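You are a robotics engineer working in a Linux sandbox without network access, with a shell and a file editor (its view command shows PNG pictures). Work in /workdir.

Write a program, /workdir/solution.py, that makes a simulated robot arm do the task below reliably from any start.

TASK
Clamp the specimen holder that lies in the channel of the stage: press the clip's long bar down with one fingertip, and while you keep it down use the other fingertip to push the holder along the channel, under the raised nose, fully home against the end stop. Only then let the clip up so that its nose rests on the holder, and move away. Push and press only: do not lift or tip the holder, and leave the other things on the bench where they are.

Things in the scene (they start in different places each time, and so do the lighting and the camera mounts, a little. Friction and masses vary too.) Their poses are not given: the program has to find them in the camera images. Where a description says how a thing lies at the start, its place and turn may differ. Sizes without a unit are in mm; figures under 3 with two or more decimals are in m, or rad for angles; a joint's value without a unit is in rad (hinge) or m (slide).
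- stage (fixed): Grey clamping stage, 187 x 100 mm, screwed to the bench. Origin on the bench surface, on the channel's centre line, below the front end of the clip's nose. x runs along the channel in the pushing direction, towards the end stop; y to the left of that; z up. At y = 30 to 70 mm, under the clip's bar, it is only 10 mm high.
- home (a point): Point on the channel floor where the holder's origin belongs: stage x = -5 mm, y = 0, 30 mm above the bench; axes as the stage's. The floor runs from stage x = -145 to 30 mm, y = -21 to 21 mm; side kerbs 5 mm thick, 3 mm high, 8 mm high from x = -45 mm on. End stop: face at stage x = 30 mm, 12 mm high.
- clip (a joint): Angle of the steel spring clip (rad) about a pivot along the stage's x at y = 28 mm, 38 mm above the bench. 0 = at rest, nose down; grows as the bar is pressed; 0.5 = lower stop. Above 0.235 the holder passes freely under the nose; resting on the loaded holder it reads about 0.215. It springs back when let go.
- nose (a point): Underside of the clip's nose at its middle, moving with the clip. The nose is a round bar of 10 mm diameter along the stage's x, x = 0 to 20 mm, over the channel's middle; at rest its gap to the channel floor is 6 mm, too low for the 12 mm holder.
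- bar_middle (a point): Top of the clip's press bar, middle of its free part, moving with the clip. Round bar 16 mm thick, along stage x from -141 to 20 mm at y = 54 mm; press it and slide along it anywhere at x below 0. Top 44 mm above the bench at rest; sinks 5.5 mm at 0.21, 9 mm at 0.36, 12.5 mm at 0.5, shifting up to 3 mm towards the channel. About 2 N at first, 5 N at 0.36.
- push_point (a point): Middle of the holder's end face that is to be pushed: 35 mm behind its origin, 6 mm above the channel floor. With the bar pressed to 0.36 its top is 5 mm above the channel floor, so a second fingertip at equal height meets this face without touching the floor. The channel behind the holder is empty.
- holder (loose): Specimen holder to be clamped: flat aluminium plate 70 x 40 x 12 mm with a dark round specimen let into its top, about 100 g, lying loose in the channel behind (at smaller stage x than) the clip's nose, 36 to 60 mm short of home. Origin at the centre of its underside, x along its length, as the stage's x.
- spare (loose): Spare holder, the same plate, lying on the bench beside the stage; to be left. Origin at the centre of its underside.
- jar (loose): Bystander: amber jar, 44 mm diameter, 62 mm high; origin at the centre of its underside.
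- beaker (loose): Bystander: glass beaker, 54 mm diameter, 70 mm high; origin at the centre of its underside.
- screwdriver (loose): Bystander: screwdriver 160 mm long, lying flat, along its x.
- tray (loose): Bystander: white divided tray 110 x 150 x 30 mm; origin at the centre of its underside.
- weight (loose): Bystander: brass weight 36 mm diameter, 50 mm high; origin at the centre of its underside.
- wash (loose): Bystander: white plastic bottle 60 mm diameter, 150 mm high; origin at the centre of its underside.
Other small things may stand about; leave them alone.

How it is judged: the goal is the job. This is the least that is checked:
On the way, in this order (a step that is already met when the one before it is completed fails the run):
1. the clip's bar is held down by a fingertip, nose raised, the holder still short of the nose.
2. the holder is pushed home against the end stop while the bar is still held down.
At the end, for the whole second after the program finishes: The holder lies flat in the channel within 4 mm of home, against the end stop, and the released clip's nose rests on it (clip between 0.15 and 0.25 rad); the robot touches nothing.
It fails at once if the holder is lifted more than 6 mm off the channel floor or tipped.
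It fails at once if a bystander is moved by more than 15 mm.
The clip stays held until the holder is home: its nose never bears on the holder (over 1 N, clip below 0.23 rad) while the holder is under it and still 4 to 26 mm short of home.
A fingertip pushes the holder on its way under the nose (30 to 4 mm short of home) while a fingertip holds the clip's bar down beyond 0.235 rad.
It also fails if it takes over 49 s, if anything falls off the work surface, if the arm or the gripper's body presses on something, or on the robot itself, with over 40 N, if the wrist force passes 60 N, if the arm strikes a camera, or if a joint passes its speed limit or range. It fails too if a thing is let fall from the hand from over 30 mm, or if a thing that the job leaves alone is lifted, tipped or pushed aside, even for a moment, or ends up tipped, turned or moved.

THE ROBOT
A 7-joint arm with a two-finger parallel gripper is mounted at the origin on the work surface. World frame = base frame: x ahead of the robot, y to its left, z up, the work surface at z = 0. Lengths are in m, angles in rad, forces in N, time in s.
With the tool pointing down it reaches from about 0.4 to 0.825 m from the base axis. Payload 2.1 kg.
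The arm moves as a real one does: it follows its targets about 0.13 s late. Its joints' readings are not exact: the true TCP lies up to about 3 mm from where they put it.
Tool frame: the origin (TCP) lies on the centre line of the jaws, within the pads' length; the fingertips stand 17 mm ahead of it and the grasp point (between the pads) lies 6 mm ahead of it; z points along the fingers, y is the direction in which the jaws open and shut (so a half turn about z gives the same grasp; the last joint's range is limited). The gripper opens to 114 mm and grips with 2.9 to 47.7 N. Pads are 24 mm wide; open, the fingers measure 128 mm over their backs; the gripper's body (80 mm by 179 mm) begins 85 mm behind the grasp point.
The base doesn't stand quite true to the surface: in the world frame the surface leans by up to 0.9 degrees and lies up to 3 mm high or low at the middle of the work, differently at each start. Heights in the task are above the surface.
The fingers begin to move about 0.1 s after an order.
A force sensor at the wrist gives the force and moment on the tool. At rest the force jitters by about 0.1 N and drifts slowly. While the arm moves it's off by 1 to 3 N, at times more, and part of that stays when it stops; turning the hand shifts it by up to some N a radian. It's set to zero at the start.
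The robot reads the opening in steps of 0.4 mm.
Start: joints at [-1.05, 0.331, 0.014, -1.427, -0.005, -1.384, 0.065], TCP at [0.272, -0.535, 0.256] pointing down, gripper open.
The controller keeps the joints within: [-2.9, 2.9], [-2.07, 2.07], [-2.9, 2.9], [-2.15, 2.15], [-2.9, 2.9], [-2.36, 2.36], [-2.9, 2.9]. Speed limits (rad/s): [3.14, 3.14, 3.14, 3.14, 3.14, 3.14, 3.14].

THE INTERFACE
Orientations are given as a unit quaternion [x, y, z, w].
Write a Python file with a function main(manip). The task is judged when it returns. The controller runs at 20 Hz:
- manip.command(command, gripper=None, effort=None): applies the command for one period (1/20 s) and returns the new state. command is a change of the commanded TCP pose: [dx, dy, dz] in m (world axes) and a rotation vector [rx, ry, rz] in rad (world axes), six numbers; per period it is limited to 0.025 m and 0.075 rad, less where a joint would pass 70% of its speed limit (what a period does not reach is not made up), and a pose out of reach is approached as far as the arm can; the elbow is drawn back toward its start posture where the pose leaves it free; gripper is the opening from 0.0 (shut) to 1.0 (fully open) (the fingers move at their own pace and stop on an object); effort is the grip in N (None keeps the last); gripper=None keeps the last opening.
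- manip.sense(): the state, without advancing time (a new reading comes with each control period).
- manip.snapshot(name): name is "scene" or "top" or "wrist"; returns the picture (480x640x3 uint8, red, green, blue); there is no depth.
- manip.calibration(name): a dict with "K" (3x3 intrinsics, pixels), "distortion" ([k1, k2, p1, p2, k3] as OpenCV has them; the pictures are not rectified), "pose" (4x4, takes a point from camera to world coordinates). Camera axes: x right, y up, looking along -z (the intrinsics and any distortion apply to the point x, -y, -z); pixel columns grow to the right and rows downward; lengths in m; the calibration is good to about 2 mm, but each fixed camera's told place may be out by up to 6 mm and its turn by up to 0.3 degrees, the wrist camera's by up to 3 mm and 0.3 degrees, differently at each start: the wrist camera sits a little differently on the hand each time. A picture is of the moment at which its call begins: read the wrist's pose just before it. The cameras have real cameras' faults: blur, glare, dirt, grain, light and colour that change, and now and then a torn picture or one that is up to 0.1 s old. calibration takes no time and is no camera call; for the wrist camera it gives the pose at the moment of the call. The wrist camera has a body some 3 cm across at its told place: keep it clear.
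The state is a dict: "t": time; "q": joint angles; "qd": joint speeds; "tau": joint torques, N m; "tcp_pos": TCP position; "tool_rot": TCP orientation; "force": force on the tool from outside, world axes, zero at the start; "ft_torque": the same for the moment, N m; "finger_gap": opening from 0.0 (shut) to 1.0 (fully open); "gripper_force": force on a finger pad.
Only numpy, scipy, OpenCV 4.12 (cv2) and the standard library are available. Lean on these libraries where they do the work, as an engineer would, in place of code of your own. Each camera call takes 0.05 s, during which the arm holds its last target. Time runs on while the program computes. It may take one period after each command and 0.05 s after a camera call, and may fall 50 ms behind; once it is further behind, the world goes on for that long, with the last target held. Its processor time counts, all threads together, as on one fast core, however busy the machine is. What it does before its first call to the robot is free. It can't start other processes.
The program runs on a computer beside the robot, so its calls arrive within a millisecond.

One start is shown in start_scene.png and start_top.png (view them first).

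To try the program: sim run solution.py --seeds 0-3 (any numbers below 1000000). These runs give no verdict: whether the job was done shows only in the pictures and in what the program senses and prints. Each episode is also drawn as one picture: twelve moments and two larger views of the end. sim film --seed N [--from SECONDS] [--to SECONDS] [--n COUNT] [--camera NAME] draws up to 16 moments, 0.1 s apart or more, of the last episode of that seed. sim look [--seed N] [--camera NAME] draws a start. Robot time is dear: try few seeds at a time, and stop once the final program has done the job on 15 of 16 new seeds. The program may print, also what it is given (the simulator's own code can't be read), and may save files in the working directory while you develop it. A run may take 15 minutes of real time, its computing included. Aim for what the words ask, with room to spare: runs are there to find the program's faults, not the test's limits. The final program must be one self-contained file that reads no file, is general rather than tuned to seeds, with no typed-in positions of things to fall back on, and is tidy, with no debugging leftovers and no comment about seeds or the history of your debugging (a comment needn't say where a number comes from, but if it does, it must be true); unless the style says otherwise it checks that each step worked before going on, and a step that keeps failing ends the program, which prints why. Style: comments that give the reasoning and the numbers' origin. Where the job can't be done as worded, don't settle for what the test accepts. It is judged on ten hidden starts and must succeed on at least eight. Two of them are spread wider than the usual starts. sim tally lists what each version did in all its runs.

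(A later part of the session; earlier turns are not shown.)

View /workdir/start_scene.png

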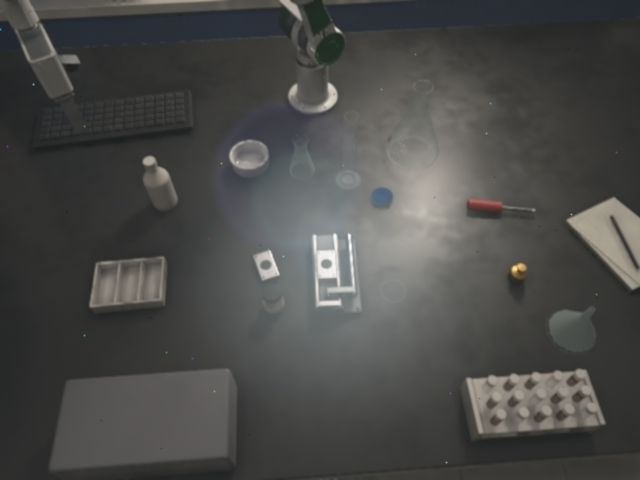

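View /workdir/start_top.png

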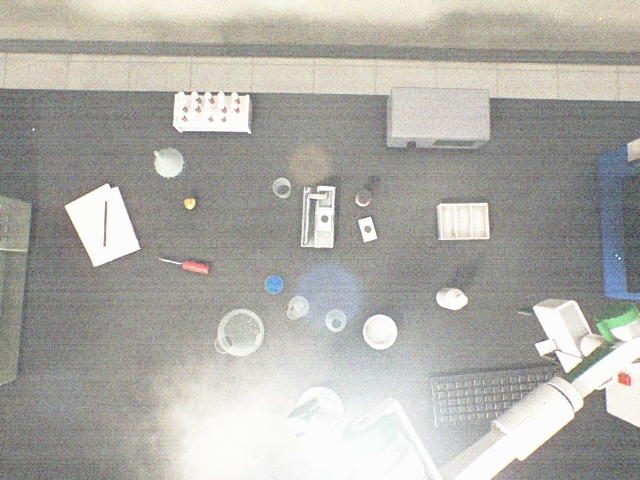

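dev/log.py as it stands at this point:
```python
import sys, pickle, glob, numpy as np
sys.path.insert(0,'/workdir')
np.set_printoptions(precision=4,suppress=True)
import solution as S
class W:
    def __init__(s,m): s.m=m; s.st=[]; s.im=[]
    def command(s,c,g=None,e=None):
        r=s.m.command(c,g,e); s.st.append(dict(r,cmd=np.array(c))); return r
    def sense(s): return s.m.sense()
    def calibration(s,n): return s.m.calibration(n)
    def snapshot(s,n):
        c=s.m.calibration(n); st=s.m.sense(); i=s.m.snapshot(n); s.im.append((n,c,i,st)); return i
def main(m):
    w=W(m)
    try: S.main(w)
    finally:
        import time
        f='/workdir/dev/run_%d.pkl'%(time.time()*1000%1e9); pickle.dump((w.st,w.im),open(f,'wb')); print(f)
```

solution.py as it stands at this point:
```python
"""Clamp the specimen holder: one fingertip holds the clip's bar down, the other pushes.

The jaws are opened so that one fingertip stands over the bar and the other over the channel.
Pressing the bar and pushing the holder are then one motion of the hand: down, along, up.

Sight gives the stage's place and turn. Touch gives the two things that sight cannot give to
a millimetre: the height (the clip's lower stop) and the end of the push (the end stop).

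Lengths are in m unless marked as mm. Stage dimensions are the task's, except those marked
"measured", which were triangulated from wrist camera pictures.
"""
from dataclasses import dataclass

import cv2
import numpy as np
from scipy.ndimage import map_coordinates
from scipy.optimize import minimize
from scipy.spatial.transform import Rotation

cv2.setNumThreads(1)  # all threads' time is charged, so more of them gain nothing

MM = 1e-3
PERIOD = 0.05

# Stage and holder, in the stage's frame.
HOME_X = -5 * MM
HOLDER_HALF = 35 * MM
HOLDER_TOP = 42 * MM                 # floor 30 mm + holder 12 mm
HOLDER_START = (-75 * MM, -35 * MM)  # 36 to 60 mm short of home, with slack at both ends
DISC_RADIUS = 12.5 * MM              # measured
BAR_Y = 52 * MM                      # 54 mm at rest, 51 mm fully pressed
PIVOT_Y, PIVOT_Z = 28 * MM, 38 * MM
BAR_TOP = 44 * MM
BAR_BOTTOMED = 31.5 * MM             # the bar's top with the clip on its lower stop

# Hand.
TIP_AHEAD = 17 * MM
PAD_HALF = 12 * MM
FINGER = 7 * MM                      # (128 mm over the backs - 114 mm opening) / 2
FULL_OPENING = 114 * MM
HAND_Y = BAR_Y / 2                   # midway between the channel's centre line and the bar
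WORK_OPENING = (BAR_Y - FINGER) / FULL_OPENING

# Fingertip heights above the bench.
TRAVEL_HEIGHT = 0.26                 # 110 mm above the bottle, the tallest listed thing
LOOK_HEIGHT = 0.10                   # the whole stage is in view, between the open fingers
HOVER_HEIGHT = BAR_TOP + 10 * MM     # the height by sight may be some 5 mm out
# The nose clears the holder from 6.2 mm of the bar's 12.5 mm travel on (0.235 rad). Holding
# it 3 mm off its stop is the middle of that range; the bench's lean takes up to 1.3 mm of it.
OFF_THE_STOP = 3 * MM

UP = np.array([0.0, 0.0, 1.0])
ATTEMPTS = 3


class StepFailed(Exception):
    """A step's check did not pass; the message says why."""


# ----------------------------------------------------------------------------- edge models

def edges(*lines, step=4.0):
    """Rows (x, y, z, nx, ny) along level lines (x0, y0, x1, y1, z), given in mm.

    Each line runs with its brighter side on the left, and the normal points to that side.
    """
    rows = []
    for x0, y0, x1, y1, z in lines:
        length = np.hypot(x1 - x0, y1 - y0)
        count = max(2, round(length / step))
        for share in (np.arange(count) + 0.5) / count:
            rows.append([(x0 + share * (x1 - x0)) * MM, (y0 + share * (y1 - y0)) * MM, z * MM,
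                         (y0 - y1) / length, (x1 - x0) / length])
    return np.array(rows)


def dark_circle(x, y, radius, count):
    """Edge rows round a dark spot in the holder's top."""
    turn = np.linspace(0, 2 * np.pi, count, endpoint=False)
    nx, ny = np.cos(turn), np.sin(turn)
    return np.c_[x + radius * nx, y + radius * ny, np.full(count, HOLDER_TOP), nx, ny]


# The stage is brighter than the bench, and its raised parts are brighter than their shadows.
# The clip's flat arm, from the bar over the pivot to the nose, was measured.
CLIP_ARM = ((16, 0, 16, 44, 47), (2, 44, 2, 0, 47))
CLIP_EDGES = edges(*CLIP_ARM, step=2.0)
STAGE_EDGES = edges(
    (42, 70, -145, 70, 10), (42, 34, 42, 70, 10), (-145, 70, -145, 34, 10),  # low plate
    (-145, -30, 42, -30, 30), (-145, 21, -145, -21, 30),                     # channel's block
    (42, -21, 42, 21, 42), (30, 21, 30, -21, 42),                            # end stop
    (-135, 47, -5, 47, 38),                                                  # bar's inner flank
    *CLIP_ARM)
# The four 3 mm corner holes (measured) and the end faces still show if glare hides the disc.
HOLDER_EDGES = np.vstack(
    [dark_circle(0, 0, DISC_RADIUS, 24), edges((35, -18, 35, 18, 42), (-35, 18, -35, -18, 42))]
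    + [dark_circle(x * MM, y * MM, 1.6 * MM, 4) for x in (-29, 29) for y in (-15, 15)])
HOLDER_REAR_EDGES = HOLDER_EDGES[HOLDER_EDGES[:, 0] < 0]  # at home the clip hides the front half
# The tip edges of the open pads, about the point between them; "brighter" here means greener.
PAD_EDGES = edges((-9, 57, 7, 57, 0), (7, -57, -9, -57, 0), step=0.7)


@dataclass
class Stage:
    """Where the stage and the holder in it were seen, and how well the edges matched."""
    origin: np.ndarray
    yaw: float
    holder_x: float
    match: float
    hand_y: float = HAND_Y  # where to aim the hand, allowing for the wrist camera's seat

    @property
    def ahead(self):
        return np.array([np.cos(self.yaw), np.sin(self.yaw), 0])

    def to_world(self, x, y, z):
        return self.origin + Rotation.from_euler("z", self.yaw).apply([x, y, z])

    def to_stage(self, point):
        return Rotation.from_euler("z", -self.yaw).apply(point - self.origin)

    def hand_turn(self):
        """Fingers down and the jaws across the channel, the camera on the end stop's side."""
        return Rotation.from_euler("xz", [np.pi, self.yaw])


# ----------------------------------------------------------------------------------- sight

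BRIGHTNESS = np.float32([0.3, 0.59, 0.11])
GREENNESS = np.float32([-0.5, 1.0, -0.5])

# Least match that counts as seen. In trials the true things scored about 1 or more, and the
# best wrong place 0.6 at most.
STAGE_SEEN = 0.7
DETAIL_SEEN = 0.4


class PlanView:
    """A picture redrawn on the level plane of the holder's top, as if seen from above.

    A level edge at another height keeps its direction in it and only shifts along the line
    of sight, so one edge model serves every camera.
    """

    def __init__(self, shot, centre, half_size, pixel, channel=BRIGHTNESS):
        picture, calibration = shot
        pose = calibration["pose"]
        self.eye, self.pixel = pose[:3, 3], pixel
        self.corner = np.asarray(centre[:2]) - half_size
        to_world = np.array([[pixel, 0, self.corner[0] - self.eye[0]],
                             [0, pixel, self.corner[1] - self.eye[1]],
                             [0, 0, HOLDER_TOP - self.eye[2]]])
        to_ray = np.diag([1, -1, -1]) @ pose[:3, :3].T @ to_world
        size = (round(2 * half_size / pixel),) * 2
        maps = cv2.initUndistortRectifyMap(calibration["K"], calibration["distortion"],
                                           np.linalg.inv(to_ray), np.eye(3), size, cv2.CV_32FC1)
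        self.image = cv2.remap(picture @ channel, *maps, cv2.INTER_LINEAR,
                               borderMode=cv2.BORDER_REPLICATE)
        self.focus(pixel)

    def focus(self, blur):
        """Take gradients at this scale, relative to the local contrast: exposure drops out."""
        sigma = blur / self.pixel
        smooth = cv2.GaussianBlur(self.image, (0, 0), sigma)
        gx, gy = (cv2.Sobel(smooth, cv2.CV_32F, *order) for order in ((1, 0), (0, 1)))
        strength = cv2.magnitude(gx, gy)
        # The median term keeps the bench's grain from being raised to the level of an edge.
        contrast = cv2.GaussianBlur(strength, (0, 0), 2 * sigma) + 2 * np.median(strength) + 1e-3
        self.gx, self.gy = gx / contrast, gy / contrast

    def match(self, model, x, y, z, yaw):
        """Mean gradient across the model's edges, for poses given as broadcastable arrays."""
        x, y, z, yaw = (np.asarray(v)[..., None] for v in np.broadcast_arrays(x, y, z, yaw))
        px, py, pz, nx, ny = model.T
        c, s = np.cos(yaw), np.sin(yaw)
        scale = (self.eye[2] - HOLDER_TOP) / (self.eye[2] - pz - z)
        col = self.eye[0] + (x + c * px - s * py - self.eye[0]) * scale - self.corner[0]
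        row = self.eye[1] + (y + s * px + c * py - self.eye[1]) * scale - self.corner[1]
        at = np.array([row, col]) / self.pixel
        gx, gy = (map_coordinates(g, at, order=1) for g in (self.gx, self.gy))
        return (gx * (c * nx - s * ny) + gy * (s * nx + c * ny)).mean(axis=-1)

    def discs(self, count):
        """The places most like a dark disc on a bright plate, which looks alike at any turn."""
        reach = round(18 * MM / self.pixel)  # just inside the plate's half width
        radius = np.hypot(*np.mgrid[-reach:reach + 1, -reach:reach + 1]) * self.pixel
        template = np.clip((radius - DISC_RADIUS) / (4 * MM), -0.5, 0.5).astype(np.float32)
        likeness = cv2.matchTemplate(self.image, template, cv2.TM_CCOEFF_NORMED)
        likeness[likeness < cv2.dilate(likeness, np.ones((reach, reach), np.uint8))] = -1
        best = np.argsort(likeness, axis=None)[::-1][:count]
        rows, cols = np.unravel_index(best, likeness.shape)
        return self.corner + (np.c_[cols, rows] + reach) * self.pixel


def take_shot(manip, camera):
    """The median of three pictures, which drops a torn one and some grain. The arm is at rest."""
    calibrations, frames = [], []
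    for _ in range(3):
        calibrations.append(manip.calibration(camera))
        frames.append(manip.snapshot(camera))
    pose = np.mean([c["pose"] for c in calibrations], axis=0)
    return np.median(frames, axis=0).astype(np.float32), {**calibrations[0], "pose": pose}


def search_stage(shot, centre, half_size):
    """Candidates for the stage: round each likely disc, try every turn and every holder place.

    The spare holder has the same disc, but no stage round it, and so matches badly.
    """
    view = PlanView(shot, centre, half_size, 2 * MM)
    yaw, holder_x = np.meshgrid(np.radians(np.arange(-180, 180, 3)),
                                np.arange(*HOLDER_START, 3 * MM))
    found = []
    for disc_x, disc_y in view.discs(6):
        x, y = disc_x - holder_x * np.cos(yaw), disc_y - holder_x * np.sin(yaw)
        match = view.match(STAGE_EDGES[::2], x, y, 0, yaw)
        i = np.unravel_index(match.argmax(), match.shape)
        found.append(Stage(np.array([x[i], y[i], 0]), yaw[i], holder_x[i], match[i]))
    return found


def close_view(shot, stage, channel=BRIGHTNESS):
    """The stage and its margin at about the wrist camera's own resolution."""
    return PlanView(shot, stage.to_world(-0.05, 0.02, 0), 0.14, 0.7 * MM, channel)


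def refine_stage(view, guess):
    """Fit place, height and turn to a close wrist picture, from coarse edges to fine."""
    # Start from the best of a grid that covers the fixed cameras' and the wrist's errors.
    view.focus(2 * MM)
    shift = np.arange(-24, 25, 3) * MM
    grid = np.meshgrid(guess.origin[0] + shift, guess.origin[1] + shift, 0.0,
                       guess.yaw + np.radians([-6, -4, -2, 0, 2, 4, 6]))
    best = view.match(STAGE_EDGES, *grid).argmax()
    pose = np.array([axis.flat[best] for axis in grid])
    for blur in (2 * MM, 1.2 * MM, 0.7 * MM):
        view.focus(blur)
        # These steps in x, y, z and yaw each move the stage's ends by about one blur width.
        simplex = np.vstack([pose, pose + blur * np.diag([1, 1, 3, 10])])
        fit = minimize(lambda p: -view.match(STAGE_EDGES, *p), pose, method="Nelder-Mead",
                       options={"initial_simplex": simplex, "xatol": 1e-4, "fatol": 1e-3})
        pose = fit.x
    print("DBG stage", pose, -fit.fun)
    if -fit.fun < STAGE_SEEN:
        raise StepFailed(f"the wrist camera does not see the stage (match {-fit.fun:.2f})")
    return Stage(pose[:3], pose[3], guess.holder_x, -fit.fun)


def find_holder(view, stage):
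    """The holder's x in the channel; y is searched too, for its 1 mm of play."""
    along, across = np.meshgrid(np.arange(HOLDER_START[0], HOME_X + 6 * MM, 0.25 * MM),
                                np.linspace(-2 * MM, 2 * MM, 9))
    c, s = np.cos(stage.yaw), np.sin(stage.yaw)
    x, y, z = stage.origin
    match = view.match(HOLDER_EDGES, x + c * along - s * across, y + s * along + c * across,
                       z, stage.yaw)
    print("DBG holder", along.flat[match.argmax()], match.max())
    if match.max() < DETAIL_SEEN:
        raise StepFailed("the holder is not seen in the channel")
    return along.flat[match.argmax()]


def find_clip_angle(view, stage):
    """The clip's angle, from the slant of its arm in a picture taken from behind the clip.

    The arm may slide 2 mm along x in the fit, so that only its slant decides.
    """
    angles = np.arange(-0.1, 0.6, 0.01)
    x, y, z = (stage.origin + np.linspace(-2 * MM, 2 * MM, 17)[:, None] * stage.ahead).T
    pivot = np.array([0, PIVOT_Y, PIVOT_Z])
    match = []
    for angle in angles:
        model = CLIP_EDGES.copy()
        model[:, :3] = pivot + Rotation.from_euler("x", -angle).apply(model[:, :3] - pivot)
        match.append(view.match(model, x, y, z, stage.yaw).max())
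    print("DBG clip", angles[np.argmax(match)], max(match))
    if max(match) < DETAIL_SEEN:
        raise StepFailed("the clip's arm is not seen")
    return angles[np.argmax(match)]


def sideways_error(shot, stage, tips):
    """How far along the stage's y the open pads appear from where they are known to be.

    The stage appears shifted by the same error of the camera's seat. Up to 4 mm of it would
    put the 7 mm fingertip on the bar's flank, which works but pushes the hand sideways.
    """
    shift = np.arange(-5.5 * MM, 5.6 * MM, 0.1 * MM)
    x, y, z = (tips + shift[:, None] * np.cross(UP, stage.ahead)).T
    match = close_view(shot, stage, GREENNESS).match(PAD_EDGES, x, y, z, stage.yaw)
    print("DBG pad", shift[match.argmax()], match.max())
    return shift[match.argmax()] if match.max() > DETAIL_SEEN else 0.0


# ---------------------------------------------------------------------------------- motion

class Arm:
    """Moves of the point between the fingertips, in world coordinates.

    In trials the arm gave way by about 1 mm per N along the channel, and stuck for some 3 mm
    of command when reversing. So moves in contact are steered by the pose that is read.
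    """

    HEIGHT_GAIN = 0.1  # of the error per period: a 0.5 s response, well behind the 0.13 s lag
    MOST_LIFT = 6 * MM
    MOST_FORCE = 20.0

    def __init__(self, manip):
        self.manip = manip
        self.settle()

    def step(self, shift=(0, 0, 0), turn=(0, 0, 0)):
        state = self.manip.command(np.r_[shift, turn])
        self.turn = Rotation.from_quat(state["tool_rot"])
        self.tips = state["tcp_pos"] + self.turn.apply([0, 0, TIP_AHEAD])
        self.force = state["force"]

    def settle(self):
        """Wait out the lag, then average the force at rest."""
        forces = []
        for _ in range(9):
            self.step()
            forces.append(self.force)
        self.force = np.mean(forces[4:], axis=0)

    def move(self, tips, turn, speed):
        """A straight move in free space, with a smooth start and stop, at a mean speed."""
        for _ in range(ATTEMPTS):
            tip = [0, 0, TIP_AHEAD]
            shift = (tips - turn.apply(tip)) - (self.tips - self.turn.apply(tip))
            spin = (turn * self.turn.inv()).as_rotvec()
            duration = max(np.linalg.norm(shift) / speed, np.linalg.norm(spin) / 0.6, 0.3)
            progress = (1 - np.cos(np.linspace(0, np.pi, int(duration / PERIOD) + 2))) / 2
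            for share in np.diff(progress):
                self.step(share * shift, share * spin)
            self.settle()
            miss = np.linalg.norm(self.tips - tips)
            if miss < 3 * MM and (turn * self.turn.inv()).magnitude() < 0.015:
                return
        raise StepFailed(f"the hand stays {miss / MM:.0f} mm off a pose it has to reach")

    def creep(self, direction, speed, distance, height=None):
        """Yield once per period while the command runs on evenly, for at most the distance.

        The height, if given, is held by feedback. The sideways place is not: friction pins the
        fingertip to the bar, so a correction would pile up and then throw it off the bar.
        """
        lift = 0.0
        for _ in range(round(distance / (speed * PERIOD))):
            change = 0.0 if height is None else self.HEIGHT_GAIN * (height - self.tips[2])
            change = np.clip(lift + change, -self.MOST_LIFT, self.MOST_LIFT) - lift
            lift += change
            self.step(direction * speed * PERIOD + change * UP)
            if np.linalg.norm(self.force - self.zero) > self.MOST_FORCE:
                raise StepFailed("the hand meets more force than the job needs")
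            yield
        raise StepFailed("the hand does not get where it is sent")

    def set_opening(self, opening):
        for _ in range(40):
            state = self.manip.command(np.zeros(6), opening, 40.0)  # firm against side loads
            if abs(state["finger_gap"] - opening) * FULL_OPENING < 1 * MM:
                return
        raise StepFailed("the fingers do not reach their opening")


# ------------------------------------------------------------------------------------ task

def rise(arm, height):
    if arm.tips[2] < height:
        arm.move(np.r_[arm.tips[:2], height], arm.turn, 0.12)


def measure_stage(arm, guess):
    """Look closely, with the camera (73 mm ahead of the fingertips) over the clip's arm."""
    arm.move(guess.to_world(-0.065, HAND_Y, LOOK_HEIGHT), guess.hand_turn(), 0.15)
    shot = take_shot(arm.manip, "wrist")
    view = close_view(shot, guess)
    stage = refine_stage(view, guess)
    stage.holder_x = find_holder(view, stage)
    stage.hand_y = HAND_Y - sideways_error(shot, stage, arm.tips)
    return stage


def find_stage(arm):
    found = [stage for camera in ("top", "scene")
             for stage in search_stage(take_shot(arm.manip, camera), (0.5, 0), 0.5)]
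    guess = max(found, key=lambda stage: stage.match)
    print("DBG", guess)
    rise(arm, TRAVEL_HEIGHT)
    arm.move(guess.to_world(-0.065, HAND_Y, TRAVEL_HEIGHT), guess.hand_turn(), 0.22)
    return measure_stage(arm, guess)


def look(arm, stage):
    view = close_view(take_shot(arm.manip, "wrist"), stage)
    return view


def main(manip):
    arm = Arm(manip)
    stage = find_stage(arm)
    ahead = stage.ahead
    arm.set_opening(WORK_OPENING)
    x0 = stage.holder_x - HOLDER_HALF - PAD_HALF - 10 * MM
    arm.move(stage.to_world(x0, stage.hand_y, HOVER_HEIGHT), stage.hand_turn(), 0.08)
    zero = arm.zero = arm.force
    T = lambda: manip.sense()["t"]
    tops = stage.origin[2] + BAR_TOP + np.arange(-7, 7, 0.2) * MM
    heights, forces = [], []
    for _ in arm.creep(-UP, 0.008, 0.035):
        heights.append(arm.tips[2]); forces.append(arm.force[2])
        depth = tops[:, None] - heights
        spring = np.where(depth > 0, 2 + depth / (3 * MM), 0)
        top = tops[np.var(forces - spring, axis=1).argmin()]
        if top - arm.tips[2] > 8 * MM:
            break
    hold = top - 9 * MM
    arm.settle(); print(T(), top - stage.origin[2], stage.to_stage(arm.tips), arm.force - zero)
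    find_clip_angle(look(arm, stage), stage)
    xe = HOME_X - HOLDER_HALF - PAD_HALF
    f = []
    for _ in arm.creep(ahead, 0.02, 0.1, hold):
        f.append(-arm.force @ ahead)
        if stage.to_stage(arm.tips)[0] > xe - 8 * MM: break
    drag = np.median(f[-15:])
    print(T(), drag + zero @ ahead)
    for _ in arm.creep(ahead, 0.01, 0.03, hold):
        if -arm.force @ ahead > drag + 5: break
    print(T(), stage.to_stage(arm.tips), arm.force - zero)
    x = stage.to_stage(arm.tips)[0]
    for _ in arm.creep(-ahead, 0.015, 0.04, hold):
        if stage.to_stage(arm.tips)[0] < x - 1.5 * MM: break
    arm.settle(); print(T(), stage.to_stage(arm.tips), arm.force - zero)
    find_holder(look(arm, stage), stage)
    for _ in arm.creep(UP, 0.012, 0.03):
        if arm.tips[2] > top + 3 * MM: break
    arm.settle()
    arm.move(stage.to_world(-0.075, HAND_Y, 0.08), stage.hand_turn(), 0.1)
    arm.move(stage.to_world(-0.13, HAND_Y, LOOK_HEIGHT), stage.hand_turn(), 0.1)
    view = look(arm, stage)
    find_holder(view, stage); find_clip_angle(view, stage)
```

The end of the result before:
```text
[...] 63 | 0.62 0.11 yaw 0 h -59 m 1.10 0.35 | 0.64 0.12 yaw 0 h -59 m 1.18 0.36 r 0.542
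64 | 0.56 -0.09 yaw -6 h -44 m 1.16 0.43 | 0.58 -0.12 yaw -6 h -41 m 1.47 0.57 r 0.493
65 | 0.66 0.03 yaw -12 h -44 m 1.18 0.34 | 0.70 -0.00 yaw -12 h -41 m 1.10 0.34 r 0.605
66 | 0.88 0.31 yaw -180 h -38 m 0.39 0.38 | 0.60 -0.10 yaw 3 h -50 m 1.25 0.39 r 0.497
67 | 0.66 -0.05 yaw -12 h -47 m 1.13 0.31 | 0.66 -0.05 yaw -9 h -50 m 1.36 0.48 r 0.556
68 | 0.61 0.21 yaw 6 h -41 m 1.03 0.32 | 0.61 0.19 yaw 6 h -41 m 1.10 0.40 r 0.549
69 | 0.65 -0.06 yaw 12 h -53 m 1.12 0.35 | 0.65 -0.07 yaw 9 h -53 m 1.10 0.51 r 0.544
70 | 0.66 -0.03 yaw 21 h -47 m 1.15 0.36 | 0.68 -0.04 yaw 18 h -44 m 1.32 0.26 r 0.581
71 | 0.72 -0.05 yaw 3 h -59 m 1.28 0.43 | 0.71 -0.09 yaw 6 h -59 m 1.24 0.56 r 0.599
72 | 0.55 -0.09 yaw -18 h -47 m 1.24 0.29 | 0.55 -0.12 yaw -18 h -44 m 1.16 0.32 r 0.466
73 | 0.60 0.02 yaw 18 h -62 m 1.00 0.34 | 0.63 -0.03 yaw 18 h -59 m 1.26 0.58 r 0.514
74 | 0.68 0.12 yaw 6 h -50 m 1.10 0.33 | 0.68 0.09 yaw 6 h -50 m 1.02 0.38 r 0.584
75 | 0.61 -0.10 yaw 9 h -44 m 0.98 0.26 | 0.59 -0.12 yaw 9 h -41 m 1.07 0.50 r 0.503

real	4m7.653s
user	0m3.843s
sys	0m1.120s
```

```bash
cd /workdir/dev; python3 -c "
import cv2,numpy as np
a=[cv2.resize(cv2.imread(f'L_scene_{s}.png')[170:370,200:400],None,fx=2,fy=2) for s in (26,31,35,66,51,58,30,24)]
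cv2.imwrite('a.png',np.vstack([np.hstack(a[:4]),np.hstack(a[4:])]))"
```

View /workdir/dev/a.png

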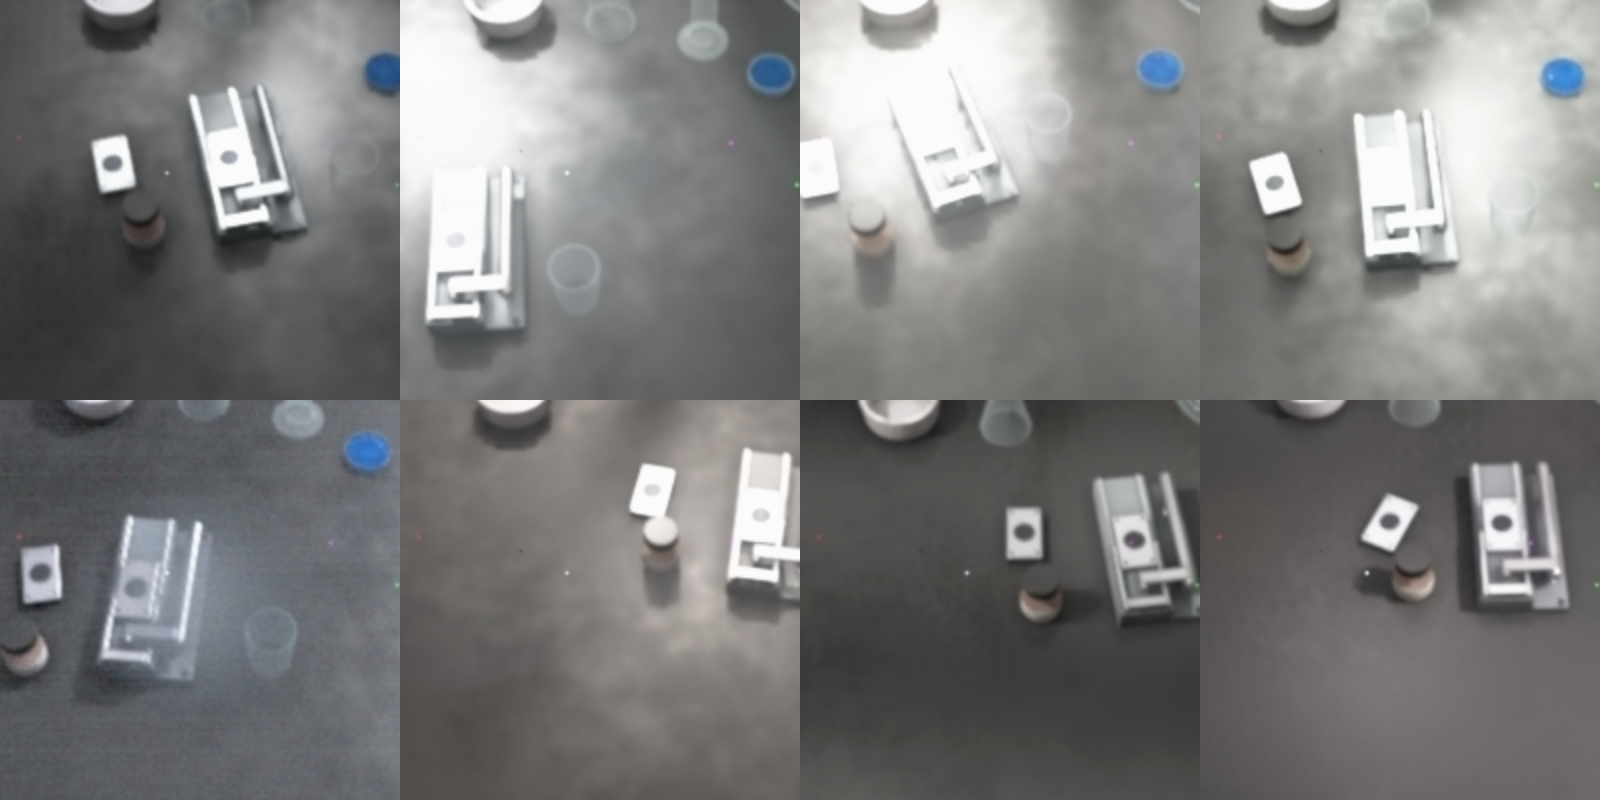

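```bash
cd /workdir; cat > solution.py <<'E'
"""Clamp the specimen holder: one fingertip holds the clip's bar down, the other pushes.

The jaws are opened so that one fingertip stands over the bar and the other over the channel.
Pressing the bar and pushing the holder are then one motion of the hand: down, along, up.

The fixed cameras find the stage and the wrist camera measures it. Touch gives the two things
that sight leaves some mm out: the height of the bar and the end of the push. Each of those
is then checked by sight.

Lengths are in m unless marked as mm. Dimensions are the task's, except those marked
"measured", which were taken from wrist camera pictures.
"""
from dataclasses import dataclass

import cv2
import numpy as np
from scipy.ndimage import map_coordinates
from scipy.optimize import minimize
from scipy.spatial.transform import Rotation

cv2.setNumThreads(1)  # all threads' time is charged, so more of them gain nothing

MM = 1e-3
PERIOD = 0.05
UP = np.array([0.0, 0.0, 1.0])
ATTEMPTS = 3

# Stage and holder, in the stage's frame.
HOME_X = -5 * MM
HOLDER_HALF = 35 * MM
HOLDER_TOP = 42 * MM                 # floor 30 mm + holder 12 mm
HOLDER_START = (-75 * MM, -35 * MM)  # 36 to 60 mm short of home, with slack at both ends
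DISC_RADIUS = 12.5 * MM              # measured
PIVOT = np.array([0, 28, 38]) * MM
BAR_Y = 52 * MM                      # 54 mm at rest, up to 3 mm less when pressed
BAR_TOP = 44 * MM

# The hand. Its place is that of the point midway between the fingertips.
TIP_AHEAD = 17 * MM
TIP_HALF = 10 * MM                   # along x; measured, the tip is narrower than the 24 mm pad
FINGER = 7 * MM                      # (128 mm over the backs - 114 mm opening) / 2
FULL_OPENING = 114 * MM
WORK_OPENING = (BAR_Y - FINGER) / FULL_OPENING
HAND_Y = BAR_Y / 2                   # midway between the channel's centre line and the bar
END_X = HOME_X - HOLDER_HALF - TIP_HALF  # the hand when the holder is home

# Where the hand goes, in the stage's frame. The wrist camera sits 73 mm ahead of it.
TRAVEL_HEIGHT = 0.30    # the tallest glassware is about 0.23 m in the scene camera's pictures
LOOK_HEIGHT = 0.10      # the whole stage shows between the open fingers, which clear the beaker
LOOK_X = -65 * MM       # the camera is over the clip's arm
CHECK_X = -98 * MM      # the camera sees the clip's arm from behind; a holder pushed from here
                        # is still 18 mm short of the nose
SIGHT_ERROR = 7 * MM    # the camera's seat (3 mm, 0.3 degrees) and the fit, with room to spare
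CLEARANCE = SIGHT_ERROR + 3 * MM
# The nose clears the holder from 6.2 mm (0.235 rad) of the bar's 12.5 mm of travel on. The
# middle of that range leaves 3 mm either way, of which the bench's lean takes about 1 mm.
# On its lower stop the bar would no longer yield, and the sliding fingertip would jam.
PRESS_DEPTH = 9.5 * MM


class StepFailed(Exception):
    """A step's check did not pass; the message says why."""


# ----------------------------------------------------------------------------- edge models

def edges(*lines, step=4.0):
    """Rows (x, y, z, nx, ny) along level lines (x0, y0, x1, y1, z), given in mm.

    Each line runs with its brighter side on the left, and the normal points to that side.
    """
    rows = []
    for x0, y0, x1, y1, z in lines:
        length = np.hypot(x1 - x0, y1 - y0)
        count = max(2, round(length / step))
        for share in (np.arange(count) + 0.5) / count:
            rows.append([(x0 + share * (x1 - x0)) * MM, (y0 + share * (y1 - y0)) * MM, z * MM,
                         (y0 - y1) / length, (x1 - x0) / length])
    return np.array(rows)


def dark_circle(x, y, radius, count):
    """Edge rows round a dark spot in the holder's top."""
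    turn = np.linspace(0, 2 * np.pi, count, endpoint=False)
    nx, ny = np.cos(turn), np.sin(turn)
    return np.c_[x + radius * nx, y + radius * ny, np.full(count, HOLDER_TOP), nx, ny]


# The clip's flat arm, which runs from the bar over the pivot to the nose (measured).
CLIP_ARM = ((16, 0, 16, 44, 47), (2, 44, 2, 0, 47))
CLIP_EDGES = edges(*CLIP_ARM, step=2.0)
# The stage is brighter than the bench, and its raised parts are brighter than their shadows.
STAGE_EDGES = edges(
    (42, 70, -145, 70, 10), (42, 34, 42, 70, 10), (-145, 70, -145, 34, 10),  # low plate
    (-145, -30, 42, -30, 30), (-145, 21, -145, -21, 30),                     # channel's block
    (42, -21, 42, 21, 42), (30, 21, 30, -21, 42),                            # end stop
    (-135, 47, -5, 47, 38),                                                  # bar's inner flank
    *CLIP_ARM)
# The disc, the two ends and the four corner holes (measured).
HOLDER_EDGES = np.vstack(
    [dark_circle(0, 0, DISC_RADIUS, 24), edges((35, -18, 35, 18, 42), (-35, 18, -35, -18, 42))]
    + [dark_circle(x * MM, y * MM, 1.6 * MM, 4) for x in (-29, 29) for y in (-15, 15)])
# The tip edges of the open pads, about the point between them; "brighter" here means greener.
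PAD_EDGES = edges((-9, 57, 7, 57, 0), (7, -57, -9, -57, 0), step=0.7)


@dataclass
class Stage:
    """Where the stage and the holder in it were seen, and how well the edges matched."""
    origin: np.ndarray
    yaw: float
    holder_x: float
    match: float
    hand_y: float = HAND_Y  # where to aim the hand, allowing for the wrist camera's seat

    @property
    def ahead(self):
        return np.array([np.cos(self.yaw), np.sin(self.yaw), 0])

    @property
    def hand_turn(self):
        """Fingers down and the jaws across the channel, the camera on the end stop's side."""
        return Rotation.from_euler("xz", [np.pi, self.yaw])

    def to_world(self, x, y, z):
        return self.origin + Rotation.from_euler("z", self.yaw).apply([x, y, z])

    def to_stage(self, point):
        return Rotation.from_euler("z", -self.yaw).apply(point - self.origin)


# ----------------------------------------------------------------------------------- sight

BRIGHTNESS = np.float32([0.3, 0.59, 0.11])
GREENNESS = np.float32([-0.5, 1.0, -0.5])

# The least match that counts as seen. In trials a thing in plain view scored about 1, and
# no wrong place for the stage reached 0.7.
STAGE_SEEN = 0.7
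DETAIL_SEEN = 0.5


class PlanView:
    """A picture redrawn on the level plane of the holder's top, as if seen from above.

    A level edge at another height keeps its direction in it and only shifts along the line
    of sight, so one edge model serves every camera.
    """

    def __init__(self, shot, centre, half_size, pixel, channel=BRIGHTNESS):
        picture, calibration = shot
        pose = calibration["pose"]
        self.eye, self.pixel = pose[:3, 3], pixel
        self.corner = np.asarray(centre[:2]) - half_size
        to_world = np.array([[pixel, 0, self.corner[0] - self.eye[0]],
                             [0, pixel, self.corner[1] - self.eye[1]],
                             [0, 0, HOLDER_TOP - self.eye[2]]])
        to_ray = np.diag([1, -1, -1]) @ pose[:3, :3].T @ to_world
        size = (round(2 * half_size / pixel),) * 2
        maps = cv2.initUndistortRectifyMap(calibration["K"], calibration["distortion"],
                                           np.linalg.inv(to_ray), np.eye(3), size, cv2.CV_32FC1)
        self.image = cv2.remap(picture @ channel, *maps, cv2.INTER_LINEAR,
                               borderMode=cv2.BORDER_REPLICATE)
        self.focus(pixel)

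    def focus(self, blur):
        """Take gradients at this scale, relative to the local contrast: exposure drops out."""
        sigma = blur / self.pixel
        smooth = cv2.GaussianBlur(self.image, (0, 0), sigma)
        gx, gy = (cv2.Sobel(smooth, cv2.CV_32F, *order) for order in ((1, 0), (0, 1)))
        strength = cv2.magnitude(gx, gy)
        # The median term keeps the bench's grain from being raised to the level of an edge.
        contrast = cv2.GaussianBlur(strength, (0, 0), 2 * sigma) + 2 * np.median(strength) + 1e-3
        self.gx, self.gy = gx / contrast, gy / contrast

    def match(self, model, x, y, z, yaw):
        """Mean gradient across the model's edges, for poses given as broadcastable arrays."""
        x, y, z, yaw = (v[..., None] for v in np.broadcast_arrays(x, y, z, yaw))
        px, py, pz, nx, ny = model.T
        c, s = np.cos(yaw), np.sin(yaw)
        scale = (self.eye[2] - HOLDER_TOP) / (self.eye[2] - pz - z)
        col = self.eye[0] + (x + c * px - s * py - self.eye[0]) * scale - self.corner[0]
        row = self.eye[1] + (y + s * px + c * py - self.eye[1]) * scale - self.corner[1]
        at = np.array([row, col]) / self.pixel
        gx, gy = (map_coordinates(g, at, order=1) for g in (self.gx, self.gy))
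        return (gx * (c * nx - s * ny) + gy * (s * nx + c * ny)).mean(axis=-1)

    def discs(self, count):
        """The places most like a dark disc on a bright plate, which looks alike at any turn."""
        reach = round(18 * MM / self.pixel)  # just inside the plate's half width
        radius = np.hypot(*np.mgrid[-reach:reach + 1, -reach:reach + 1]) * self.pixel
        template = np.clip((radius - DISC_RADIUS) / (4 * MM), -0.5, 0.5).astype(np.float32)
        likeness = cv2.matchTemplate(self.image, template, cv2.TM_CCOEFF_NORMED)
        likeness[likeness < cv2.dilate(likeness, np.ones((reach, reach), np.uint8))] = -1
        best = np.argsort(likeness, axis=None)[::-1][:count]
        rows, cols = np.unravel_index(best, likeness.shape)
        return self.corner + (np.c_[cols, rows] + reach) * self.pixel


def take_shot(manip, camera):
    """The median of three pictures, which drops a torn one and some grain. The arm is at rest."""
    calibrations, frames = [], []
    for _ in range(3):
        calibrations.append(manip.calibration(camera))
        frames.append(manip.snapshot(camera))
    pose = np.mean([c["pose"] for c in calibrations], axis=0)
    return np.median(frames, axis=0).astype(np.float32), {**calibrations[0], "pose": pose}


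def close_view(shot, stage, channel=BRIGHTNESS):
    """The stage and a margin round it, at about the wrist camera's own resolution."""
    return PlanView(shot, stage.to_world(-0.05, 0.02, 0), 0.14, 0.7 * MM, channel)


def search_stage(shot):
    """The best stage in a fixed camera's picture, over the square metre ahead of the robot.

    Round each likely disc, every turn and every place of the holder in the channel is tried.
    The spare holder has the same disc, but no stage round it, and so matches badly.
    """
    view = PlanView(shot, (0.5, 0), 0.5, 2 * MM)
    yaw, holder_x = np.meshgrid(np.radians(np.arange(-180, 180, 3)),
                                np.arange(*HOLDER_START, 3 * MM))
    found = []
    for disc_x, disc_y in view.discs(20):
        x, y = disc_x - holder_x * np.cos(yaw), disc_y - holder_x * np.sin(yaw)
        match = view.match(STAGE_EDGES[::2], x, y, 0, yaw)
        i = np.unravel_index(match.argmax(), match.shape)
        found.append(Stage(np.array([x[i], y[i], 0]), yaw[i], holder_x[i], match[i]))
    return max(found, key=lambda stage: stage.match)


def refine_stage(view, guess):
    """Fit place, height and turn to a close wrist picture, from coarse edges to fine."""
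    # Start from the best of a grid that covers the fixed cameras' and the wrist's errors.
    view.focus(2 * MM)
    shift = np.arange(-24, 25, 3) * MM
    grid = np.meshgrid(guess.origin[0] + shift, guess.origin[1] + shift, 0.0,
                       guess.yaw + np.radians([-6, -4, -2, 0, 2, 4, 6]))
    best = view.match(STAGE_EDGES, *grid).argmax()
    pose = np.array([axis.flat[best] for axis in grid])
    for blur in (2 * MM, 1.2 * MM, 0.7 * MM):
        view.focus(blur)
        # These steps in x, y, z and yaw each move the stage's ends by about one blur width.
        simplex = np.vstack([pose, pose + blur * np.diag([1, 1, 3, 10])])
        fit = minimize(lambda p: -view.match(STAGE_EDGES, *p), pose, method="Nelder-Mead",
                       options={"initial_simplex": simplex, "xatol": 1e-4, "fatol": 1e-3})
        pose = fit.x
    return Stage(pose[:3], pose[3], guess.holder_x, -fit.fun)


def best_seen(values, match):
    """The value that matches best, or None if glare or dirt leaves even that one unclear."""
    return values.flat[match.argmax()] if match.max() > DETAIL_SEEN else None


def find_holder(view, stage):
    """The holder's x in the channel; y is searched too, for its 1 mm of play."""
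    along, across = np.meshgrid(np.arange(HOLDER_START[0], HOME_X + 6 * MM, 0.25 * MM),
                                np.linspace(-2 * MM, 2 * MM, 9))
    c, s = np.cos(stage.yaw), np.sin(stage.yaw)
    x, y, z = stage.origin
    return best_seen(along, view.match(HOLDER_EDGES, x + c * along - s * across,
                                       y + s * along + c * across, z, stage.yaw))


def find_clip_angle(view, stage):
    """The clip's angle, from the slant of its arm in a picture taken from behind the clip.

    The arm may slide 2 mm along x in the fit, so that only its slant decides.
    """
    angles = np.arange(-0.1, 0.6, 0.01)
    x, y, z = (stage.origin + np.linspace(-2 * MM, 2 * MM, 17)[:, None] * stage.ahead).T
    match = []
    for angle in angles:
        model = CLIP_EDGES.copy()
        model[:, :3] = PIVOT + Rotation.from_euler("x", -angle).apply(model[:, :3] - PIVOT)
        match.append(view.match(model, x, y, z, stage.yaw).max())
    return best_seen(angles, np.array(match))


def find_sideways_error(shot, stage, tips):
    """How far along the stage's y the open pads appear from where they are known to be.

    The stage appears shifted by the same error of the camera's seat. Up to 4 mm of it would
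    put the 7 mm fingertip on the flank of the round bar, from where it can slide off.
    """
    shift = np.arange(-5.5 * MM, 5.6 * MM, 0.1 * MM)
    x, y, z = (tips + shift[:, None] * np.cross(UP, stage.ahead)).T
    return best_seen(shift, close_view(shot, stage, GREENNESS).match(PAD_EDGES, x, y, z, stage.yaw))


# ---------------------------------------------------------------------------------- motion

class Arm:
    """Moves of the point between the fingertips, in world coordinates.

    In trials the arm gave way by about 1 mm per N along the channel, and stuck for several mm
    of command when reversing. So moves in contact end on the pose read, not the pose sent.
    """

    HEIGHT_GAIN = 0.1    # of the error per period: a 0.5 s response, well behind the 0.13 s lag
    MOST_LIFT = 6 * MM   # bounds that correction at about half the bar's travel
    MOST_FORCE = 25.0    # N; well over the job's needs, well under the wrist's 60 N

    def __init__(self, manip):
        self.manip = manip
        self.sent = np.zeros(3)
        self.settle()
        self.tare()

    def step(self, shift=(0, 0, 0), spin=(0, 0, 0)):
        state = self.manip.command(np.r_[shift, spin])
        self.sent = self.sent + shift
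        self.turn = Rotation.from_quat(state["tool_rot"])
        self.tips = state["tcp_pos"] + self.turn.apply([0, 0, TIP_AHEAD])
        self.reading = state["force"]

    @property
    def force(self):
        return self.reading - self.zero

    def settle(self):
        """Wait three times the lag."""
        for _ in range(8):
            self.step()

    def tare(self):
        """At rest and touching nothing, the force is zero and the hand is where it was sent."""
        self.zero, self.sent = self.reading, self.tips

    def glide(self, shift, speed, spin=np.zeros(3)):
        """A straight move with a smooth start and stop, at a mean speed (0.6 rad/s in turning)."""
        duration = max(np.linalg.norm(shift) / speed, np.linalg.norm(spin) / 0.6, 0.3)
        progress = (1 - np.cos(np.linspace(0, np.pi, int(duration / PERIOD) + 2))) / 2
        for share in np.diff(progress):
            self.step(share * shift, share * spin)
        self.settle()

    def move(self, tips, turn, speed, tolerance=4 * MM):
        """Go to a pose in free space, and make up what the arm falls short of it."""
        tip = [0, 0, TIP_AHEAD]
        for _ in range(ATTEMPTS):
            shift = (tips - turn.apply(tip)) - (self.tips - self.turn.apply(tip))
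            self.glide(shift, speed, (turn * self.turn.inv()).as_rotvec())
            miss = np.linalg.norm(self.tips - tips)
            if miss < tolerance and (turn * self.turn.inv()).magnitude() < 0.015:
                self.tare()
                return
        raise StepFailed(f"the hand stays {miss / MM:.1f} mm off a pose it has to reach")

    def rise(self, height):
        if self.tips[2] < height:
            self.glide((height - self.tips[2]) * UP, 0.12)

    def relax(self):
        """Take the command back to where the hand is, so that it stops leaning on things."""
        self.glide(self.tips - self.sent, 0.03)

    def creep(self, direction, speed, distance, height=None):
        """Yield once per period while the command runs on evenly; the caller breaks off.

        The height, if given, is held by feedback. The sideways place is not: friction pins the
        fingertip to the bar, so a correction would pile up and then throw it off the bar.
        """
        lift = 0.0
        for _ in range(round(distance / (speed * PERIOD))):
            change = 0.0 if height is None else self.HEIGHT_GAIN * (height - self.tips[2])
            change = np.clip(lift + change, -self.MOST_LIFT, self.MOST_LIFT) - lift
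            lift += change
            self.step(direction * speed * PERIOD + change * UP)
            if np.linalg.norm(self.force) > self.MOST_FORCE:
                raise StepFailed("the hand meets more force than the job needs")
            yield
        raise StepFailed("the hand does not meet what it should, or does not move")

    def set_opening(self, opening):
        for _ in range(40):
            state = self.manip.command(np.zeros(6), opening, 40.0)  # firm against side loads
            if abs(state["finger_gap"] - opening) * FULL_OPENING < 1 * MM:
                return
        raise StepFailed("the fingers do not reach their opening")


# ------------------------------------------------------------------------------------ task

def attempt(name, step, recover=lambda: None):
    """Run a step until its checks pass, recovering between the tries."""
    for number in range(1, ATTEMPTS + 1):
        try:
            return step()
        except StepFailed as why:
            if number == ATTEMPTS:
                raise StepFailed(f"{name} failed {ATTEMPTS} times: {why}") from why
            print(f"{name}: {why}; trying again")
            recover()


def describe(value, unit, scale=1.0):
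    return "unclear in the picture" if value is None else f"{value / scale:.2f} {unit}"


def spot_stage(manip):
    """Either fixed camera may be dazzled, so the one with the better match is believed."""
    stage = max((search_stage(take_shot(manip, camera)) for camera in ("top", "scene")),
                key=lambda found: found.match)
    if stage.match < STAGE_SEEN:
        raise StepFailed(f"neither fixed camera sees the stage (match {stage.match:.2f})")
    return stage


def measure_stage(arm, guess):
    """Look closely at the stage, from other places if need be: glare moves with the camera."""
    places = iter(LOOK_X + np.array([0, -20, 20]) * MM)

    def look():
        arm.move(guess.to_world(next(places), HAND_Y, LOOK_HEIGHT), guess.hand_turn, 0.15)
        shot = take_shot(arm.manip, "wrist")
        view = close_view(shot, guess)
        stage = refine_stage(view, guess)
        if stage.match < STAGE_SEEN:
            raise StepFailed(f"the wrist camera does not see the stage (match {stage.match:.2f})")
        # A detail that is unclear here keeps its earlier value.
        holder_x = find_holder(view, stage)
        error = find_sideways_error(shot, stage, arm.tips)
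        stage.holder_x = guess.holder_x if holder_x is None else holder_x
        stage.hand_y = guess.hand_y if error is None else HAND_Y - error
        return stage

    arm.set_opening(1.0)
    return attempt("measuring the stage", look)


def slide(arm, stage, height):
    """Creep along the bar at the height given, and yield the hand's x once per period."""
    for _ in arm.creep(stage.ahead, 0.015, 0.11, height):  # the longest push, and the arm's give
        x, y, _ = stage.to_stage(arm.tips)
        if abs(y - stage.hand_y) > 6 * MM:  # the 7 mm tip's edge is 2.5 mm past the bar's top
            raise StepFailed("the fingertip is sliding off the bar")
        yield x


def feel_bar(arm, stage):
    """Go down until the bar is pressed; return the height at which its top was met.

    The spring gives 2 N at first and 5 N at 9 mm. The sensor's offset in motion can be as
    large as that first step, so the whole curve is fitted, with a free offset, as it comes in.
    """
    tops = stage.origin[2] + BAR_TOP + np.linspace(-SIGHT_ERROR, SIGHT_ERROR, 71)
    heights, forces = [], []
    for _ in arm.creep(-UP, 0.008, CLEARANCE + SIGHT_ERROR + PRESS_DEPTH + 5 * MM):
        heights.append(arm.tips[2])
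        forces.append(arm.force[2])
        depth = tops[:, None] - heights
        spring = np.where(depth > 0, 2 + depth / (3 * MM), 0)
        top = tops[np.var(forces - spring, axis=1).argmin()]
        if top - arm.tips[2] > PRESS_DEPTH - 1 * MM:  # the lag carries the hand 1 mm further
            break
    if top in (tops[0], tops[-1]):
        raise StepFailed("the bar is not felt where it was seen")
    return top


def press_bar(arm, stage):
    """Hold the bar down with the other fingertip behind the holder; return the height to keep."""
    arm.set_opening(WORK_OPENING)
    start_x = stage.holder_x - HOLDER_HALF - TIP_HALF - CLEARANCE
    arm.move(stage.to_world(start_x, stage.hand_y, BAR_TOP + CLEARANCE), stage.hand_turn, 0.08,
             tolerance=1.5 * MM)
    height = feel_bar(arm, stage) - PRESS_DEPTH
    # From further back than CHECK_X the clip's arm drops out of the picture.
    for x in slide(arm, stage, height):
        if x > CHECK_X - 3 * MM:  # the hand runs on by about that much
            break
    arm.settle()
    angle = find_clip_angle(close_view(take_shot(arm.manip, "wrist"), stage), stage)
    print(f"bar held with {arm.force[2]:.1f} N, clip {describe(angle, 'rad')}")
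    if angle is not None and angle < 0.27:  # 0.235 rad, and the picture's error
        raise StepFailed("the nose is not high enough for the holder")
    return height


def push_home(arm, stage, height):
    """Push the holder against the end stop and draw back from it, the bar held all the while."""
    track = []
    for x in slide(arm, stage, height):
        track.append(x)
        # At the stop the hand makes under 1.5 mm of the 4.5 mm sent in six periods, and the
        # force passes the drag on the bar, which was about 5 N in trials.
        stalled = len(track) > 6 and x - track[-7] < 1.5 * MM
        if stalled and x > END_X - SIGHT_ERROR and -arm.force @ stage.ahead > 9.0:
            break
    # Rising while still against the holder would lift its end by friction.
    for _ in arm.creep(-stage.ahead, 0.015, 0.04, height):
        if stage.to_stage(arm.tips)[0] < x - 1 * MM:
            break
    arm.settle()
    check_holder_home(close_view(take_shot(arm.manip, "wrist"), stage), stage)


def check_holder_home(view, stage):
    """Confirm by sight what was felt. The margin is 2.5 mm where the job allows 4 mm."""
    holder_x = find_holder(view, stage)
    short = None if holder_x is None else HOME_X - holder_x
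    print(f"holder short of home: {describe(short, 'mm', MM)}")
    if short is not None and short > 2.5 * MM:
        raise StepFailed("the holder is not home")


def let_clip_up(arm, stage, height):
    """Rise slowly, so that the nose is set down and does not snap; move away and look."""
    for _ in arm.creep(UP, 0.012, 0.03):
        if arm.tips[2] > height + PRESS_DEPTH + 3 * MM:
            break
    arm.settle()
    arm.move(stage.to_world(CHECK_X, HAND_Y, LOOK_HEIGHT), stage.hand_turn, 0.08)
    view = close_view(take_shot(arm.manip, "wrist"), stage)
    check_holder_home(view, stage)
    angle = find_clip_angle(view, stage)
    print(f"clip let go: {describe(angle, 'rad')}")
    if angle is not None and abs(angle - 0.215) > 0.1:  # tells it from empty (0) and held (0.38)
        raise StepFailed("the clip's nose does not rest on the holder")


def withdraw(arm):
    arm.relax()
    arm.rise(LOOK_HEIGHT)


def clamp_holder(arm):
    guess = attempt("finding the stage", lambda: spot_stage(arm.manip))
    arm.rise(TRAVEL_HEIGHT)
    arm.move(guess.to_world(LOOK_X, HAND_Y, TRAVEL_HEIGHT), guess.hand_turn, 0.22, 10 * MM)
    stage = measure_stage(arm, guess)

    def start_afresh():
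        nonlocal stage
        withdraw(arm)
        stage = measure_stage(arm, stage)

    height = attempt("pressing the bar", lambda: press_bar(arm, stage), start_afresh)
    # The bar stays down between pushes: the nose must not come down on a holder short of home.
    attempt("pushing the holder", lambda: push_home(arm, stage, height), arm.relax)
    let_clip_up(arm, stage, height)


def main(manip):
    arm = Arm(manip)
    try:
        clamp_holder(arm)
        print("done: the holder is clamped")
    except StepFailed as why:
        print(f"stopped: {why}")
        withdraw(arm)
E
cat > dev/log.py <<'E'
import sys, pickle, numpy as np, time
sys.path.insert(0,'/workdir')
np.set_printoptions(precision=4,suppress=True)
import solution as S
class W:
    def __init__(s,m): s.m=m; s.st=[]; s.im=[]
    def command(s,c,g=None,e=None):
        r=s.m.command(c,g,e); s.st.append(dict(r,cmd=np.array(c))); return r
    def sense(s): return s.m.sense()
    def calibration(s,n): return s.m.calibration(n)
    def snapshot(s,n):
        c=s.m.calibration(n); st=s.m.sense(); i=s.m.snapshot(n); s.im.append((n,c,i,st)); return i
def main(m):
    w=W(m); bs=S.best_seen; ph=S.push_home; pb=S.press_bar; mm=[]
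    def b(v,ma): mm.append(round(float(ma.max()),2)); return bs(v,ma)
    def p0(arm,st):
        print('  stage',st.origin,'yaw %.0f holder %.1f match %.2f hand_y %.1f'%(np.degrees(st.yaw),st.holder_x*1e3,st.match,st.hand_y*1e3)); w.i0=len(w.st); return pb(arm,st)
    def p(arm,st,h):
        i=len(w.st)
        try: ph(arm,st,h)
        finally:
            P=np.array([st.to_stage(s['tcp_pos']+S.Rotation.from_quat(s['tool_rot']).apply([0,0,.017])) for s in w.st[w.i0:]])*1e3
            k=P[:,0].argmax(); hz=(h-st.origin[2])*1e3; a=np.argmax(P[:,2]<hz+1); Q=P[a:k]; U=Q[Q[:,0]>-82]
            print('  top %.1f end x %.1f dy %.1f..%.1f dz %.1f..%.1f (under nose max %.1f) t %.1f minq4 %.2f'%(hz+9.5,P[k,0],*(np.percentile(Q[:,1],[0,100])-st.hand_y*1e3),*(np.percentile(Q[:,2],[0,100])-hz),U[:,2].max()-hz,w.st[i]['t'],min(s['q'][3] for s in w.st)))
    S.best_seen=b; S.push_home=p; S.press_bar=p0
    try: S.main(w)
    finally:
        S.best_seen=bs; S.push_home=ph; S.press_bar=pb
        f='/workdir/dev/run_%d.pkl'%(time.time()*1000%1e9); pickle.dump((w.st,w.im),open(f,'wb')); print(' ',mm,f)
E
for s in 1 35 58 23; do sim run dev/log.py --seeds $s; done
```

```text
seed 1: ran (24.12 s, 0.53 s of it while the program computed)
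  peaks (forces smoothed over 0.04 s; joint_speed as a share of its limit): {'wrist_N': 14.06, 'joint_speed': 0.16}
  printed:
      stage [ 0.6184  0.0265 -0.0038] yaw 19 holder -56.5 match 1.13 hand_y 23.8
    bar held with 4.2 N, clip 0.42 rad
    holder short of home: -0.25 mm
      top 46.6 end x -49.4 dy -3.6..0.2 dz -2.2..1.3 (under nose max 1.3) t 14.4 minq4 -1.92
    holder short of home: -0.50 mm
    clip let go: 0.26 rad
    done: the holder is clamped
      [1.35, 0.9, 1.45, 0.99, 0.96, 1.4] /workdir/dev/run_222446832.pkl
seed 1 drawn, picture: /workdir/pics/film_8_1.png
1 run
seed 35: ran (32.58 s, 0.68 s of it while the program computed)
  peaks (forces smoothed over 0.04 s; joint_speed as a share of its limit): {'wrist_N': 7.59, 'joint_speed': 0.24}
  printed:
      stage [ 0.5219 -0.1132 -0.0052] yaw 18 holder -61.7 match 1.10 hand_y 26.0
    bar held with 4.2 N, clip 0.26 rad
    pressing the bar: the nose is not high enough for the holder; trying again
      stage [ 0.5219 -0.1133 -0.0052] yaw 18 holder -49.0 match 1.12 hand_y 26.0
    bar held with 3.9 N, clip 0.27 rad
    pressing the bar: the nose is not high enough for the holder; trying again
      stage [ 0.5219 -0.1133 -0.0053] yaw 18 holder -49.0 match 1.12 hand_y 25.8
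    bar held with 4.1 N, clip 0.23 rad
    stopped: pressing the bar failed 3 times: the nose is not high enough for the holder
      [1.3, 0.64, 1.44, 1.39, 0.67, 1.43, 1.37, 0.67, 1.42] /workdir/dev/run_222484798.pkl
seed 35 drawn, picture: /workdir/pics/film_9_35.png
1 run
seed 58: ran (21.67 s, 0.53 s of it while the program computed)
  peaks (forces smoothed over 0.04 s; joint_speed as a share of its limit): {'wrist_N': 12.97, 'joint_speed': 0.17}
  printed:
      stage [ 0.5092  0.1089 -0.0044] yaw -11 holder -43.7 match 1.04 hand_y 24.6
    bar held with 4.6 N, clip 0.46 rad
    holder short of home: -0.50 mm
      top 47.4 end x -51.4 dy 0.1..1.2 dz -1.2..0.7 (under nose max 0.7) t 12.4 minq4 -2.07
    holder short of home: -0.50 mm
    clip let go: 0.21 rad
    done: the holder is clamped
      [1.38, 0.92, 1.29, 0.95, 0.88, 1.35] /workdir/dev/run_222512659.pkl
seed 58 drawn, picture: /workdir/pics/film_10_58.png
1 run
seed 23: ran (24.09 s, 0.54 s of it while the program computed)
  peaks (forces smoothed over 0.04 s; joint_speed as a share of its limit): {'wrist_N': 14.96, 'joint_speed': 0.23}
  printed:
      stage [0.7026 0.0315 0.002 ] yaw -15 holder -48.7 match 1.09 hand_y 25.7
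    bar held with 3.7 N, clip 0.37 rad
    holder short of home: -0.75 mm
      top 43.4 end x -49.2 dy -2.8..1.6 dz -1.9..1.6 (under nose max 0.5) t 15.1 minq4 -1.63
    holder short of home: -1.00 mm
    clip let go: 0.29 rad
    done: the holder is clamped
      [1.46, 1.04, 1.26, 1.12, 1.05, 1.17] /workdir/dev/run_222545235.pkl
seed 23 drawn, picture: /workdir/pics/film_11_23.png
1 run
```

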